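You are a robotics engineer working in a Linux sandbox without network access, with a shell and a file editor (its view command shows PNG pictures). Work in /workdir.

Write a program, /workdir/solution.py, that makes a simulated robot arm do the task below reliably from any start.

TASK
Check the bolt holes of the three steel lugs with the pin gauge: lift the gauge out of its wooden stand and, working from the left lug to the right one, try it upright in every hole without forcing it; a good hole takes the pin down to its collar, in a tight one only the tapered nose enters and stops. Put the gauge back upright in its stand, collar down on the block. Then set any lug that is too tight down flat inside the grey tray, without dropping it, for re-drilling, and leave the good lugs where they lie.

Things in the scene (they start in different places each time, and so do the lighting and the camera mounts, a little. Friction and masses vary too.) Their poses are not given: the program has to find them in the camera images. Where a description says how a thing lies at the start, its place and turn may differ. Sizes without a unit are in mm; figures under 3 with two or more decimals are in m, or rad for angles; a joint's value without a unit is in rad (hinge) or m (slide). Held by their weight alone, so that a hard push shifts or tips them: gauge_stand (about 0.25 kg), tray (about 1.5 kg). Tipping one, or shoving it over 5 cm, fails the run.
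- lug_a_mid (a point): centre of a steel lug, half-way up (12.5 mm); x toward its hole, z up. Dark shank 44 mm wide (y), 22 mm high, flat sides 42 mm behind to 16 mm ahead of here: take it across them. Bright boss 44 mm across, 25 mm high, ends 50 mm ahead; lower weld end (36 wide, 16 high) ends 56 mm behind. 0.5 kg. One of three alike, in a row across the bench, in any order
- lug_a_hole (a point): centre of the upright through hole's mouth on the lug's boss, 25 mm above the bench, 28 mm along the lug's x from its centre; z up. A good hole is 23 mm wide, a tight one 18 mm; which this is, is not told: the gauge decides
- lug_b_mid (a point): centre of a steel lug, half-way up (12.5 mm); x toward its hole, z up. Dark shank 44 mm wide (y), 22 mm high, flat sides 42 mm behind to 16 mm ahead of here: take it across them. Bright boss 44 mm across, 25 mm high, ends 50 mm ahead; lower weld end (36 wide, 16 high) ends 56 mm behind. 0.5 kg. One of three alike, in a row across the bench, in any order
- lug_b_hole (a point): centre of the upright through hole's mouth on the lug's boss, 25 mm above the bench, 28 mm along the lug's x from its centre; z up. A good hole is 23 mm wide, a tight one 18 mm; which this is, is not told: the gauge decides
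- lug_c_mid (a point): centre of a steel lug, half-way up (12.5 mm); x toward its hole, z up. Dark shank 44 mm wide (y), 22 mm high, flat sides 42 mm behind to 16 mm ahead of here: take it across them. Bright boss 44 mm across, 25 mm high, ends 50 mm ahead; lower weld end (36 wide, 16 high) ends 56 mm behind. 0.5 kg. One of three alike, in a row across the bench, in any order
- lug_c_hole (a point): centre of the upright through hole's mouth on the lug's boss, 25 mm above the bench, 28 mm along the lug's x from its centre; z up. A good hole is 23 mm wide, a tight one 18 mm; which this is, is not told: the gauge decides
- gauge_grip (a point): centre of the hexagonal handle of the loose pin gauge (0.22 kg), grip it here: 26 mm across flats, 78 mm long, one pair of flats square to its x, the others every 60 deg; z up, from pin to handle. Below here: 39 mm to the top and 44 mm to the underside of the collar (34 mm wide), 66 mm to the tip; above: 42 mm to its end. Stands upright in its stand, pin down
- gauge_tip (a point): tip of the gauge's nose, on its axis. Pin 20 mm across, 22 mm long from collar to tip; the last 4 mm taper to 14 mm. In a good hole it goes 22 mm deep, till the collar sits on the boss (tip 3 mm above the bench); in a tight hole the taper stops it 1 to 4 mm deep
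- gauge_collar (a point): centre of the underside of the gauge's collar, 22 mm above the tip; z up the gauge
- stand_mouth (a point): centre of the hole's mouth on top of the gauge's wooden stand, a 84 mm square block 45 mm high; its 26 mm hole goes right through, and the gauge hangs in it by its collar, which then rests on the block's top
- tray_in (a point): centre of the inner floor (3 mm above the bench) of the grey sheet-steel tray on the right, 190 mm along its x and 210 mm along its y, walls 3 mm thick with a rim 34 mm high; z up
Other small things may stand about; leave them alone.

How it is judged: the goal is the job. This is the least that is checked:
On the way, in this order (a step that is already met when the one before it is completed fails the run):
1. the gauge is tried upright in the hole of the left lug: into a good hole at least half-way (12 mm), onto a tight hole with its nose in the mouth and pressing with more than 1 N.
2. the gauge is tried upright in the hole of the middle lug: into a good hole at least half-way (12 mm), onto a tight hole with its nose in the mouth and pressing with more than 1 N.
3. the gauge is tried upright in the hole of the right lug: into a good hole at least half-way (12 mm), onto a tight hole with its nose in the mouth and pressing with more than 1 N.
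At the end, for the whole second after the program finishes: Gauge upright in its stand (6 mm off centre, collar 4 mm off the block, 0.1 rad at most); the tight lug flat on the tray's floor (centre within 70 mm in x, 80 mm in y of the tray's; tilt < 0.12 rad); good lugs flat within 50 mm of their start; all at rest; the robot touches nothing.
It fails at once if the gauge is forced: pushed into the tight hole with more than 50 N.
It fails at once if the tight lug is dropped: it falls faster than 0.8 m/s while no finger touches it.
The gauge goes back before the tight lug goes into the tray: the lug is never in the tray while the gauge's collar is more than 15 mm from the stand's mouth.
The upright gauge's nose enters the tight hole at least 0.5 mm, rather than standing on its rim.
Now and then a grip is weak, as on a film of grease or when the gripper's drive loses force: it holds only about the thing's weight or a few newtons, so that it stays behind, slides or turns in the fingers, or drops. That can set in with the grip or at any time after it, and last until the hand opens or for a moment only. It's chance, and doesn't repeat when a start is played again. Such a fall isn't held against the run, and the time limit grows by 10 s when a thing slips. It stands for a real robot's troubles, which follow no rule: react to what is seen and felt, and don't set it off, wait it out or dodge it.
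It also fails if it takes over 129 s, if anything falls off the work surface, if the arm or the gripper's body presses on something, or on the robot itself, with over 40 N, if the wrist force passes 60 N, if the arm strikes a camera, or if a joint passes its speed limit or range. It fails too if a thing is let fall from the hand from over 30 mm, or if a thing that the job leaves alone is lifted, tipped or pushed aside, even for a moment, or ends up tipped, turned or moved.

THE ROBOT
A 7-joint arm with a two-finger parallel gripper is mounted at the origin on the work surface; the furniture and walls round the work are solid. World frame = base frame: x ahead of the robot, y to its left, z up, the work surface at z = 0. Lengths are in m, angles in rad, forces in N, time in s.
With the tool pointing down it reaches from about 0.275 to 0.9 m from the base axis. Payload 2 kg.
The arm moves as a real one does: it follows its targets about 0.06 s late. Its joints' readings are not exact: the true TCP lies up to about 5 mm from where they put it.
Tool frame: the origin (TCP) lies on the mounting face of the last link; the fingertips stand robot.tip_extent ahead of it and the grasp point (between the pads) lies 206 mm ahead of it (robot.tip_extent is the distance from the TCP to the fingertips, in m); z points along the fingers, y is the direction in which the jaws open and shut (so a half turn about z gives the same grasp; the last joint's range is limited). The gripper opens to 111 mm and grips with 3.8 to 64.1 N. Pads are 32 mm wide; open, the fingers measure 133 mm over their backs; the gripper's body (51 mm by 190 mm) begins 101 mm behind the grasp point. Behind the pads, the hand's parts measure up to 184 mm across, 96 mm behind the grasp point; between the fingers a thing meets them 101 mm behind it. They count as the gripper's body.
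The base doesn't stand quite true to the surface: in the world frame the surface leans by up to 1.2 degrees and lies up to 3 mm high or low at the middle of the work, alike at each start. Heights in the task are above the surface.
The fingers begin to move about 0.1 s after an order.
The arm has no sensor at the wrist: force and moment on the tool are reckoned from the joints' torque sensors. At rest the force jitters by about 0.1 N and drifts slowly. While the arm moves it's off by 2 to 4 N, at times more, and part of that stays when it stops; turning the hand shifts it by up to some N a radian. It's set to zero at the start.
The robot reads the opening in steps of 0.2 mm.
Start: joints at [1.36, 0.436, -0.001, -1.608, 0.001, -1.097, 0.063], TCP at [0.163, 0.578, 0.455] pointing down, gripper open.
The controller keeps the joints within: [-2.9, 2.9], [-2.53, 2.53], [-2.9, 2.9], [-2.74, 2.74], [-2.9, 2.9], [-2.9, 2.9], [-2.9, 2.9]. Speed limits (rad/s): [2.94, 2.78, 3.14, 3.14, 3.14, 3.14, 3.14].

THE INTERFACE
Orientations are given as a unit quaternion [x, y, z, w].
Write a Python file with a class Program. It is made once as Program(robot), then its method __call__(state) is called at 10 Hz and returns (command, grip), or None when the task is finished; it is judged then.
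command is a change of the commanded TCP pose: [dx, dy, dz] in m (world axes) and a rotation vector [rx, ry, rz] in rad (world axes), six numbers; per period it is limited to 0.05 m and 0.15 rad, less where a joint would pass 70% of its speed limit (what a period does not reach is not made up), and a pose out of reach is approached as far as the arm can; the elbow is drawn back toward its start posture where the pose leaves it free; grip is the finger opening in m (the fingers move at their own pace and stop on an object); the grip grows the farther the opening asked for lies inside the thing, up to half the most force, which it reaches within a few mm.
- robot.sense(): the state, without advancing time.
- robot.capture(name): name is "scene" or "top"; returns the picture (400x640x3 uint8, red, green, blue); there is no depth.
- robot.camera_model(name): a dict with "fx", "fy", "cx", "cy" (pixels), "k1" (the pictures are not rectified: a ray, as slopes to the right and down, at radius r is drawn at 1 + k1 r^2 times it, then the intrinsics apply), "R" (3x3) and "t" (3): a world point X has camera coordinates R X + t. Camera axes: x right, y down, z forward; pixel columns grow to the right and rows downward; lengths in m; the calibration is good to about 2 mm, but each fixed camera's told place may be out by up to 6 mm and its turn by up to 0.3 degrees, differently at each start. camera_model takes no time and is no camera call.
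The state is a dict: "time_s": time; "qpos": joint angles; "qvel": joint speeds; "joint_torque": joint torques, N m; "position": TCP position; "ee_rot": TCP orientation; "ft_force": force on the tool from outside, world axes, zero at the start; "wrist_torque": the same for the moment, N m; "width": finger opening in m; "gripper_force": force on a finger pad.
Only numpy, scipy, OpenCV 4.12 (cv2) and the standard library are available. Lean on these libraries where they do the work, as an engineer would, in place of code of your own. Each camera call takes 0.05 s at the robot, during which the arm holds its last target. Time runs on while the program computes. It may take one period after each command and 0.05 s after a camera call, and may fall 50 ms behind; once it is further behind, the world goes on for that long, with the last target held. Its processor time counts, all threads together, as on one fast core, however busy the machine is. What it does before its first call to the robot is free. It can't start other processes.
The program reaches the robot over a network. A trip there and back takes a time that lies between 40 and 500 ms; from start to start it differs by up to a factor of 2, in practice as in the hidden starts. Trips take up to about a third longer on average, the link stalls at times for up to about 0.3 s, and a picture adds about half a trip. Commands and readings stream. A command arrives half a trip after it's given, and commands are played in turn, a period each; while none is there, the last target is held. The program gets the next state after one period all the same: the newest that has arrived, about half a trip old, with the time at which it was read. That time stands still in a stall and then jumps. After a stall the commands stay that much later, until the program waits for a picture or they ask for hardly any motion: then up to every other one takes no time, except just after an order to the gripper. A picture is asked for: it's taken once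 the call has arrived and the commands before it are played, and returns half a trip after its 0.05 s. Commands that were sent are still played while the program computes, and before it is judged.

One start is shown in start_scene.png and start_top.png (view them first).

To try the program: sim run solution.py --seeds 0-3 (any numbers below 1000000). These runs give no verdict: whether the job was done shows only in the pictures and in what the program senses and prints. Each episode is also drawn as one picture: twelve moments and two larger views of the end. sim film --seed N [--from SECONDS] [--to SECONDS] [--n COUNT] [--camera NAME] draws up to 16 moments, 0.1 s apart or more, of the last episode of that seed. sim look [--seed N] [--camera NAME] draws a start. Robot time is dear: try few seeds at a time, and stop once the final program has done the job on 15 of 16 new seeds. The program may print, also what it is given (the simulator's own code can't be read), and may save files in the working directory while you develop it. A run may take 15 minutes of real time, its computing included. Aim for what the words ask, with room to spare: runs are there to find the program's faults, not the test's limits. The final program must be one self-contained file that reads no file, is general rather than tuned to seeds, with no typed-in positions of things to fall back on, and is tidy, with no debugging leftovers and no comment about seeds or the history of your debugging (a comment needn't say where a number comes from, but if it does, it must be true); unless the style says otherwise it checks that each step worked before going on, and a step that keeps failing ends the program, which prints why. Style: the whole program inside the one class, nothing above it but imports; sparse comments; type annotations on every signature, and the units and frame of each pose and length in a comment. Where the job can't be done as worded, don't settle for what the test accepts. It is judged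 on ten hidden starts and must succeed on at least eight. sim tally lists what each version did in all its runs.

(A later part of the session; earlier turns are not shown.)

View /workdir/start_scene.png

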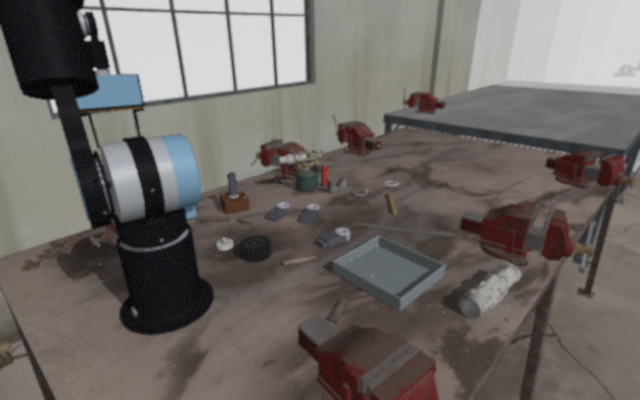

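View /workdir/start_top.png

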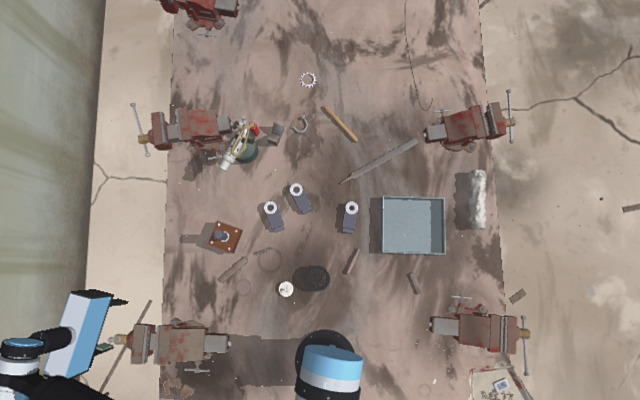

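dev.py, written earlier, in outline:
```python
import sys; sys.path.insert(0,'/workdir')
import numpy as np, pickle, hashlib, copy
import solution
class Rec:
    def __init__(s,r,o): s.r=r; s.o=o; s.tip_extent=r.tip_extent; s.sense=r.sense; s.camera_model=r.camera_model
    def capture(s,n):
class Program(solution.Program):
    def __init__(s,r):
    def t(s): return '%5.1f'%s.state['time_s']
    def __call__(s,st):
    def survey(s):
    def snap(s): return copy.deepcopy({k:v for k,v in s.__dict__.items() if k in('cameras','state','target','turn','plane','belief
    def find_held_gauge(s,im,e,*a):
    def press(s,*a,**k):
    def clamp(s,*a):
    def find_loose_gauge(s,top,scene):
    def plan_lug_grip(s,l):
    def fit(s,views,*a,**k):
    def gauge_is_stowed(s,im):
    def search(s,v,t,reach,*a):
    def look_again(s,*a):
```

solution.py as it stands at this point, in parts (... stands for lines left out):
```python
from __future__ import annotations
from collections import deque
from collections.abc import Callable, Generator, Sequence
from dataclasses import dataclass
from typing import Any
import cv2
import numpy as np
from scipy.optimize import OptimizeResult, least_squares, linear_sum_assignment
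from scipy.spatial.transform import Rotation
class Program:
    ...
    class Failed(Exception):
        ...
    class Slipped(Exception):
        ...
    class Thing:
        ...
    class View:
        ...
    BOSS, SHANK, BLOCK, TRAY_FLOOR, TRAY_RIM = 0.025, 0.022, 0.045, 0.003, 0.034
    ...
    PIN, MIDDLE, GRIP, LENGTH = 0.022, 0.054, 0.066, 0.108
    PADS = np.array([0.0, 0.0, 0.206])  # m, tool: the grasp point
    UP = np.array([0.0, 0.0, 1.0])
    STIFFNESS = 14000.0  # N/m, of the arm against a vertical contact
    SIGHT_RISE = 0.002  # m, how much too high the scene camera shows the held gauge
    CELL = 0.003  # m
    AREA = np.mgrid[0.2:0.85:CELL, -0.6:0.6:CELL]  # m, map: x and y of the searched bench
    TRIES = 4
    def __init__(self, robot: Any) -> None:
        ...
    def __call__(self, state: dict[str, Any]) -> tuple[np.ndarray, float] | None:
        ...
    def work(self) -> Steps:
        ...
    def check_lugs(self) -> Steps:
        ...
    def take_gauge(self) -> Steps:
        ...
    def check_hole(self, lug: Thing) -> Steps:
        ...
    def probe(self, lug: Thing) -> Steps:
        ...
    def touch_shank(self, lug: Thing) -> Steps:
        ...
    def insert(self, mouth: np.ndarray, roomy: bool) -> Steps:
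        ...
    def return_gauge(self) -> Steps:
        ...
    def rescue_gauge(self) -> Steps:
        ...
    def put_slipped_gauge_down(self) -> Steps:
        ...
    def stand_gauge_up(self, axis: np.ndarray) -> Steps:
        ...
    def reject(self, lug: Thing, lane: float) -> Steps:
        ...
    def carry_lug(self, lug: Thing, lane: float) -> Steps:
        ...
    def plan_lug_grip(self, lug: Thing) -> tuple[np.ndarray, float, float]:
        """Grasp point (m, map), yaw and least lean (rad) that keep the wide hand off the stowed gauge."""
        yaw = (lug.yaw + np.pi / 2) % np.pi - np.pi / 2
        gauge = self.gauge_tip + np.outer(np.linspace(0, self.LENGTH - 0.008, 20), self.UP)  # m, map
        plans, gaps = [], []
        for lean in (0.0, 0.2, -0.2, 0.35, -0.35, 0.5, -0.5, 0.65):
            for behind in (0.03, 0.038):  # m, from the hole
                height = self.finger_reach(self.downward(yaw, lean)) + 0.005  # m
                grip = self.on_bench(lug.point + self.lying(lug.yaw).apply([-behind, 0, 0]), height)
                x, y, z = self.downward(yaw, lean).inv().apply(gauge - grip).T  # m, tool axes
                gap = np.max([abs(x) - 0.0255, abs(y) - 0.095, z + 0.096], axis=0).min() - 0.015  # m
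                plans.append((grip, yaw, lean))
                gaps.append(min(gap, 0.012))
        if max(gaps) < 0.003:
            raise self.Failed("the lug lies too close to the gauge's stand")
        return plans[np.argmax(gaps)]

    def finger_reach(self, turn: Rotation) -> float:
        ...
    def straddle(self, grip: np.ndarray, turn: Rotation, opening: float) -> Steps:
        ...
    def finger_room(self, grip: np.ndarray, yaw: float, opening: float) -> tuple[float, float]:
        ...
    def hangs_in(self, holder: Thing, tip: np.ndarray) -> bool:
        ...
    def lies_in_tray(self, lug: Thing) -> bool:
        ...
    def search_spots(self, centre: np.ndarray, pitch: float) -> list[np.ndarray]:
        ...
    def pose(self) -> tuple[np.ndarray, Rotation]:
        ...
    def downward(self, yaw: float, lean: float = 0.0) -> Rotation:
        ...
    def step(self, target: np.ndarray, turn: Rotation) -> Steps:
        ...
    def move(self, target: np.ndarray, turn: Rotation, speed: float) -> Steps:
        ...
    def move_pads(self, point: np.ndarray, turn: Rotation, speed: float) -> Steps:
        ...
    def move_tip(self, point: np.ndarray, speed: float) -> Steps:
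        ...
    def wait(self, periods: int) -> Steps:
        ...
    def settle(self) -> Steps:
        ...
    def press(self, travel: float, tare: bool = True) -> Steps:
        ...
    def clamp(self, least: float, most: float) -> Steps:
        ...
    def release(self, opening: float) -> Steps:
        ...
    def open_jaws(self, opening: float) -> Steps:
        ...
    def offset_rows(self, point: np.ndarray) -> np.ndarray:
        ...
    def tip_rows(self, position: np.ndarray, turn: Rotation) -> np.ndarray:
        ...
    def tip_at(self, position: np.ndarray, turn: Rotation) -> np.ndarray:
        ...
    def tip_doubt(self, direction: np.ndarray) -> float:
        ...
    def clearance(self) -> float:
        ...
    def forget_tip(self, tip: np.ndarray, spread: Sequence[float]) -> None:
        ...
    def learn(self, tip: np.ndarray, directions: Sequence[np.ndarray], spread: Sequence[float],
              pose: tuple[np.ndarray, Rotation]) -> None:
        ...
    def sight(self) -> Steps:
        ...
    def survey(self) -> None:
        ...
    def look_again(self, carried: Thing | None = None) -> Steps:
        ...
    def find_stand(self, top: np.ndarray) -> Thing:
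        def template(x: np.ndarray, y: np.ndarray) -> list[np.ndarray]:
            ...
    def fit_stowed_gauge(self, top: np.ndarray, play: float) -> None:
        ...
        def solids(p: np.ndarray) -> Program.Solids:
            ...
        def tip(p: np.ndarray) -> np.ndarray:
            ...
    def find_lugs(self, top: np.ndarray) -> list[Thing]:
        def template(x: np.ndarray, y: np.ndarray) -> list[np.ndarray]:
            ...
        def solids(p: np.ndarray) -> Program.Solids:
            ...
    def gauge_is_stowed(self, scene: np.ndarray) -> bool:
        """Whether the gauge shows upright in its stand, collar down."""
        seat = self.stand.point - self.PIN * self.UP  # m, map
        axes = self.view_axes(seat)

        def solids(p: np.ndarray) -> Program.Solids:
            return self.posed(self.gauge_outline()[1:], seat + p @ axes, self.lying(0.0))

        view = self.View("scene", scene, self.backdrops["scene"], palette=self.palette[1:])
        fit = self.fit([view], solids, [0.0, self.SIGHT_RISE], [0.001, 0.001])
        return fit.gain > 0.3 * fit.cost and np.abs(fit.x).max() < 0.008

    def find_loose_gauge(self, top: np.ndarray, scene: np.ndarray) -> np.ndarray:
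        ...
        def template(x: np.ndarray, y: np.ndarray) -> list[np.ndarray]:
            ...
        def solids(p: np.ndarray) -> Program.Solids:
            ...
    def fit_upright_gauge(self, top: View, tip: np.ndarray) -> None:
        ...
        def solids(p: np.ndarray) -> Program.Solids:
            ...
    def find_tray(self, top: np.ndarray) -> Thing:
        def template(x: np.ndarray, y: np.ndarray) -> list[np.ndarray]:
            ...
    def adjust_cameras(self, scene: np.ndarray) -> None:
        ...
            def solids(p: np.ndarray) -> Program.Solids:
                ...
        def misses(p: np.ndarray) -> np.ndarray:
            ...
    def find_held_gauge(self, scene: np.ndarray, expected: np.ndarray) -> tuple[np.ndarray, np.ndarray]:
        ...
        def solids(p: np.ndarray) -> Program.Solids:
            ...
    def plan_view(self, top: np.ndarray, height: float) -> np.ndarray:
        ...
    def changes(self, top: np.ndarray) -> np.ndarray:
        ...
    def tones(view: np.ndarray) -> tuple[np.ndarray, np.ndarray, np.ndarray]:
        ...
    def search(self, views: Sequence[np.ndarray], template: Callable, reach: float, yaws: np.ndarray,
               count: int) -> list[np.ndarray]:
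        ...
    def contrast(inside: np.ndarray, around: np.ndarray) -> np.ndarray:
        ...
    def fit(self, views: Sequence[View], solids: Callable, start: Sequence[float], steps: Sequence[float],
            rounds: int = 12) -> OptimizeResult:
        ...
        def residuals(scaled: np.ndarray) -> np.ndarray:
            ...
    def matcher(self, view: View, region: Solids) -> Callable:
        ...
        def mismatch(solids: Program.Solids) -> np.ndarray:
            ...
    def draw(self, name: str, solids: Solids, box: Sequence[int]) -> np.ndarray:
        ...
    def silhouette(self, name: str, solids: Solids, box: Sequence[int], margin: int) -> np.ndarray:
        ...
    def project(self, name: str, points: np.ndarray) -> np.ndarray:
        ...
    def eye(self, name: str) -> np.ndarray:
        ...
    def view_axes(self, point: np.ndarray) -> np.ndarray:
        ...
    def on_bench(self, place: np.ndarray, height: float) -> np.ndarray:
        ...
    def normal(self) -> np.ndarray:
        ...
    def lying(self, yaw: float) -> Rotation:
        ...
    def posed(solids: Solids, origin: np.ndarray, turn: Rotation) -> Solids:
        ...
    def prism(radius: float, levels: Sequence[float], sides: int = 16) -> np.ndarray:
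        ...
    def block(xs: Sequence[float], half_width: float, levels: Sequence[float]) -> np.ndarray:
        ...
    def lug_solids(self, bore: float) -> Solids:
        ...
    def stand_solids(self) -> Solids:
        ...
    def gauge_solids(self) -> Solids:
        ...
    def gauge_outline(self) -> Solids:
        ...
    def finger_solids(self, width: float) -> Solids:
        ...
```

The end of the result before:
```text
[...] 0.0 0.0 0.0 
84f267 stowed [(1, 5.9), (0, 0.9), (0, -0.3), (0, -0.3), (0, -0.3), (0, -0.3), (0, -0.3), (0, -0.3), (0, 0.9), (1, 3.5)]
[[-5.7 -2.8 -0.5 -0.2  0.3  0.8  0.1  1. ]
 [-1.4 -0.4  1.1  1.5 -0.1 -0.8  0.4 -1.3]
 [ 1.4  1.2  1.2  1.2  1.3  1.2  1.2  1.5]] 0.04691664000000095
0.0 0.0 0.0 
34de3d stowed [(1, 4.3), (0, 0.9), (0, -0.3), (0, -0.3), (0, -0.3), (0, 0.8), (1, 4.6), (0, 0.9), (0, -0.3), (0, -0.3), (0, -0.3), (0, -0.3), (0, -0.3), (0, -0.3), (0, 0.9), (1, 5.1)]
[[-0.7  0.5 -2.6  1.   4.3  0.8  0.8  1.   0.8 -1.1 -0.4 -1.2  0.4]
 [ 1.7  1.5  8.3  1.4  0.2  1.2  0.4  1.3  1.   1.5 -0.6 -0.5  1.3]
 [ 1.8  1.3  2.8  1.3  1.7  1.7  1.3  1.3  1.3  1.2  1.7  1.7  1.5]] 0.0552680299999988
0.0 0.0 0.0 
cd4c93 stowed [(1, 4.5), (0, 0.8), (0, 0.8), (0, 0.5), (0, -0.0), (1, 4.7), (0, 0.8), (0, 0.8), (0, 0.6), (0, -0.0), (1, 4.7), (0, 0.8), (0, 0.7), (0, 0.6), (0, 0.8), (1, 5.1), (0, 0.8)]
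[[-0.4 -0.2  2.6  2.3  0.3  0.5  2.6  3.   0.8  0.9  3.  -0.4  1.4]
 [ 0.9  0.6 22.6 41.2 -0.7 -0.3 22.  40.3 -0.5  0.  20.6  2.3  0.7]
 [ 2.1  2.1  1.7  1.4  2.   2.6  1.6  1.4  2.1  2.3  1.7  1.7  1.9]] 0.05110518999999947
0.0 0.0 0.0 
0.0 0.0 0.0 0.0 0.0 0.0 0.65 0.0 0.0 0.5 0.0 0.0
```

```bash
cd /workdir; python3 - <<'E'
exec(open('ed.py').read())
rep("fit.gain > 0.3 * fit.cost","fit.gain > 1.2 * fit.cost")
rep("(0.03, 0.038)","(0.03, 0.042)")
done()
E
cat > inj.py <<'E'
import sys; sys.path.insert(0,'/workdir')
import dev, numpy as np
from scipy.spatial.transform import Rotation
class Program(dev.Program):
    fired=False
    def check_hole(s,lug):
        if not s.fired:
            s.fired=True; k=int(s.h,16)%360; print('inject toward',k)
            p=s.on_bench((s.lugs[1].point+s.lugs[2].point)/2+[-.02,0,0],.06); p[0]=min(l.point[0] for l in s.lugs)-.045 if k%2 else p[0]
            p[1]=(lambda ys,i:(ys[i]+ys[i+1])/2)(*(lambda ys:(ys,int(np.argmax(-np.diff(ys)))))([l.point[1] for l in s.lugs]))
            yield from s.move_tip(p,.3)
            a=np.radians(k); turn=Rotation.from_rotvec(.25*np.array([-np.sin(a),np.cos(a),0]))*s.turn
            yield from s.move_pads(s.on_bench(p,.074),turn,.15); yield from s.settle()
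            s.opening=.1; yield from s.wait(12); s.held_width=0; raise s.Slipped('injected')
        return (yield from super().check_hole(lug))
E
sim run dev.py --seeds 6-7 | grep -v sight; sim run inj.py --seeds 2-3
```

```text
seed 6: ran (70.28 s, 1.44 s of it while the program computed)
  peaks (forces smoothed over 0.04 s; joint_speed as a share of its limit): {'wrist_N': 16.74, 'joint_speed': 0.76}
  printed:
    id d21804
      0.0 lug scores [73.9 69.8 68.2]
    plane [0.7 5.1 9.8] stand [556.9 275.9  47.3] bores [20.5 24.8 24. ]
      5.7 clamp 25.8 32.0
     12.0 contact tip z 23.3 b [ 1.1 -0.7 -0. ] h [  0.2  -0.  271.9] lat [3.3 5.4]
     15.4 contact tip z 22.5 b [ 1.1 -0.7 -0. ] h [  0.2  -0.  271.9] lat [2.2 2.3]
    The gauge stops 2.1 mm deep
    Lug 1 from the left is tight
     24.6 contact tip z 2.7 b [ 1.4 -1.1  0. ] h [  0.9  -0.1 272.1] lat [1.9 3.2]
    Lug 2 from the left is good
     34.0 contact tip z 4.6 b [ 1.6 -1.4 -0. ] h [  1.5  -0.1 271.8] lat [1.4 2.8]
    Lug 3 from the left is good
     43.6 contact tip z 24.1 b [ 1.6 -1.5  0. ] h [  2.1  -0.1 272.2] lat [2.4 1.5]
     45.3 confirm [-1.8  3.2] 3.6
    lean 0.65
     45.3 straddle 0.07399999999999998 [14.9 25. ]
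     51.0 clamp 44.0 31.9
     67.8 lug scores [76.5 69.7 50.2]
       lugs moved [466.    1.8   1. ]
    Done: 1 of 3 lugs set aside
seed 7: ran (80.89 s, 1.48 s of it while the program computed)
  peaks (forces smoothed over 0.04 s; joint_speed as a share of its limit): {'wrist_N': 24.37, 'joint_speed': 0.3}
  printed:
    id cd4c93
      0.0 lug scores [79.5 74.8 69. ]
    plane [-0.4  1.6 16.4] stand [470.1 357.5  48.8] bores [25.6 20.6 24.2]
      5.9 clamp 25.8 32.0
     16.2 contact tip z 3.9 b [ 0.1 -0.4  0.1] h [ -0.3  -0.  272.5] lat [2.8 2.1]
    Lug 1 from the left is good
     23.2 contact tip z 24.7 b [ 0.3 -1.2  0.2] h [  0.1  -0.  273.3] lat [2.4 3.2]
     27.1 contact tip z 22.4 b [ 0.3 -1.2  0.2] h [  0.1  -0.  273.3] lat [3.  1.8]
    The gauge stops 0.7 mm deep
     31.0 contact tip z 24.6 b [ 0.3 -1.3  0.2] h [  0.2  -0.  273.4] lat [3.9 3.3]
    The gauge stops 0.4 mm deep
     35.3 contact tip z 22.4 b [ 0.3 -1.3  0.2] h [  0.2  -0.  273.4] lat [3.1 2.9]
    The gauge stops 2.6 mm deep
    Lug 2 from the left is tight
     46.0 contact tip z 3.6 b [ 0.3 -2.   0.2] h [  0.8  -0.1 273.5] lat [2.8 1.8]
    Lug 3 from the left is good
     57.4 contact tip z 23.8 b [ 0.3 -2.2  0.3] h [  0.9  -0.1 273.6] lat [1.8 2. ]
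     59.0 confirm [-1.1  1.1] 4.5
    lean 0.0
     59.0 straddle 0.06999999999999999 [12.9 25. ]
     64.3 clamp 43.8 32.0
     73.0 contact tip z -47.7 b [ 0.3 -2.2  0.3] h [  0.9  -0.1 273.6] lat [3.3 3.8]
     78.3 lug scores [77.2 70.5 56.8]
       lugs moved [  1.6 274.3   1.4]
    Done: 1 of 3 lugs set aside
seed 6 drawn, picture: /workdir/pics/film_28_6.png
seed 7 drawn, picture: /workdir/pics/film_28_7.png
2 run
seed 2: stopped at 29.09 s: the force at the wrist passed 60 N (29.09 s, 2.15 s of it while the program computed)
  peaks (forces smoothed over 0.04 s; joint_speed as a share of its limit): {'wrist_N': 60.73, 'joint_speed': 0.38}
  printed:
    id fd4846
      0.0 lug scores [79.7 78.  77.6]
    plane [-0.2 10.4 14.4] stand [542.1 329.2  48.1] bores [22.9 18.2 22.2]
    The grip is weak: gripping again
      8.2 clamp 25.8 32.0
     10.1 sight miss [-4.6  3.7] sd [0.9 1.3] doubt [4.1 0.5]
    inject toward 230
     13.8 gripforce 0.0 w 30.6
    Recovering: injected
     17.1 lug scores [79.6 75.9 72.4]
       lugs moved [0.4 1.2 0.2]
     17.1 confirm [-26.2  16.7] -0.4
     17.1 gauge at [510.7 147.9   1.5] [-90.  -40.8  15.6] gain 1.2
     17.1 straddle 0.048 [ 0.8 25. ]
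seed 3: stopped at 26.94 s: the force at the wrist passed 60 N (26.94 s, 2.16 s of it while the program computed)
  peaks (forces smoothed over 0.04 s; joint_speed as a share of its limit): {'wrist_N': 63.48, 'joint_speed': 0.22}
  printed:
    id 49ca51
      0.0 lug scores [76.4 69.6 62.1]
    plane [-0.1 12.6 11.4] stand [522.  341.2  47.9] bores [25.6 24.7 19. ]
      6.1 clamp 25.8 32.0
      8.1 sight miss [-1.2  1.3] sd [0.7 1.4] doubt [3.6 0.9]
    inject toward 41
     11.8 gripforce 0.0 w 48.2
    Recovering: injected
     14.9 lug scores [73.6 70.3 64.3]
       lugs moved [2.5 0.1 0.1]
     14.9 confirm [2.9 8.6] -0.3
     14.9 gauge at [427.9  25.5 -11. ] [86.9 43.9 23. ] gain 1.2
     14.9 straddle 0.048 [-3.7 25. ]
seed 2 drawn, picture: /workdir/pics/film_30_2.png
seed 3 drawn, picture: /workdir/pics/film_30_3.png
2 run
```

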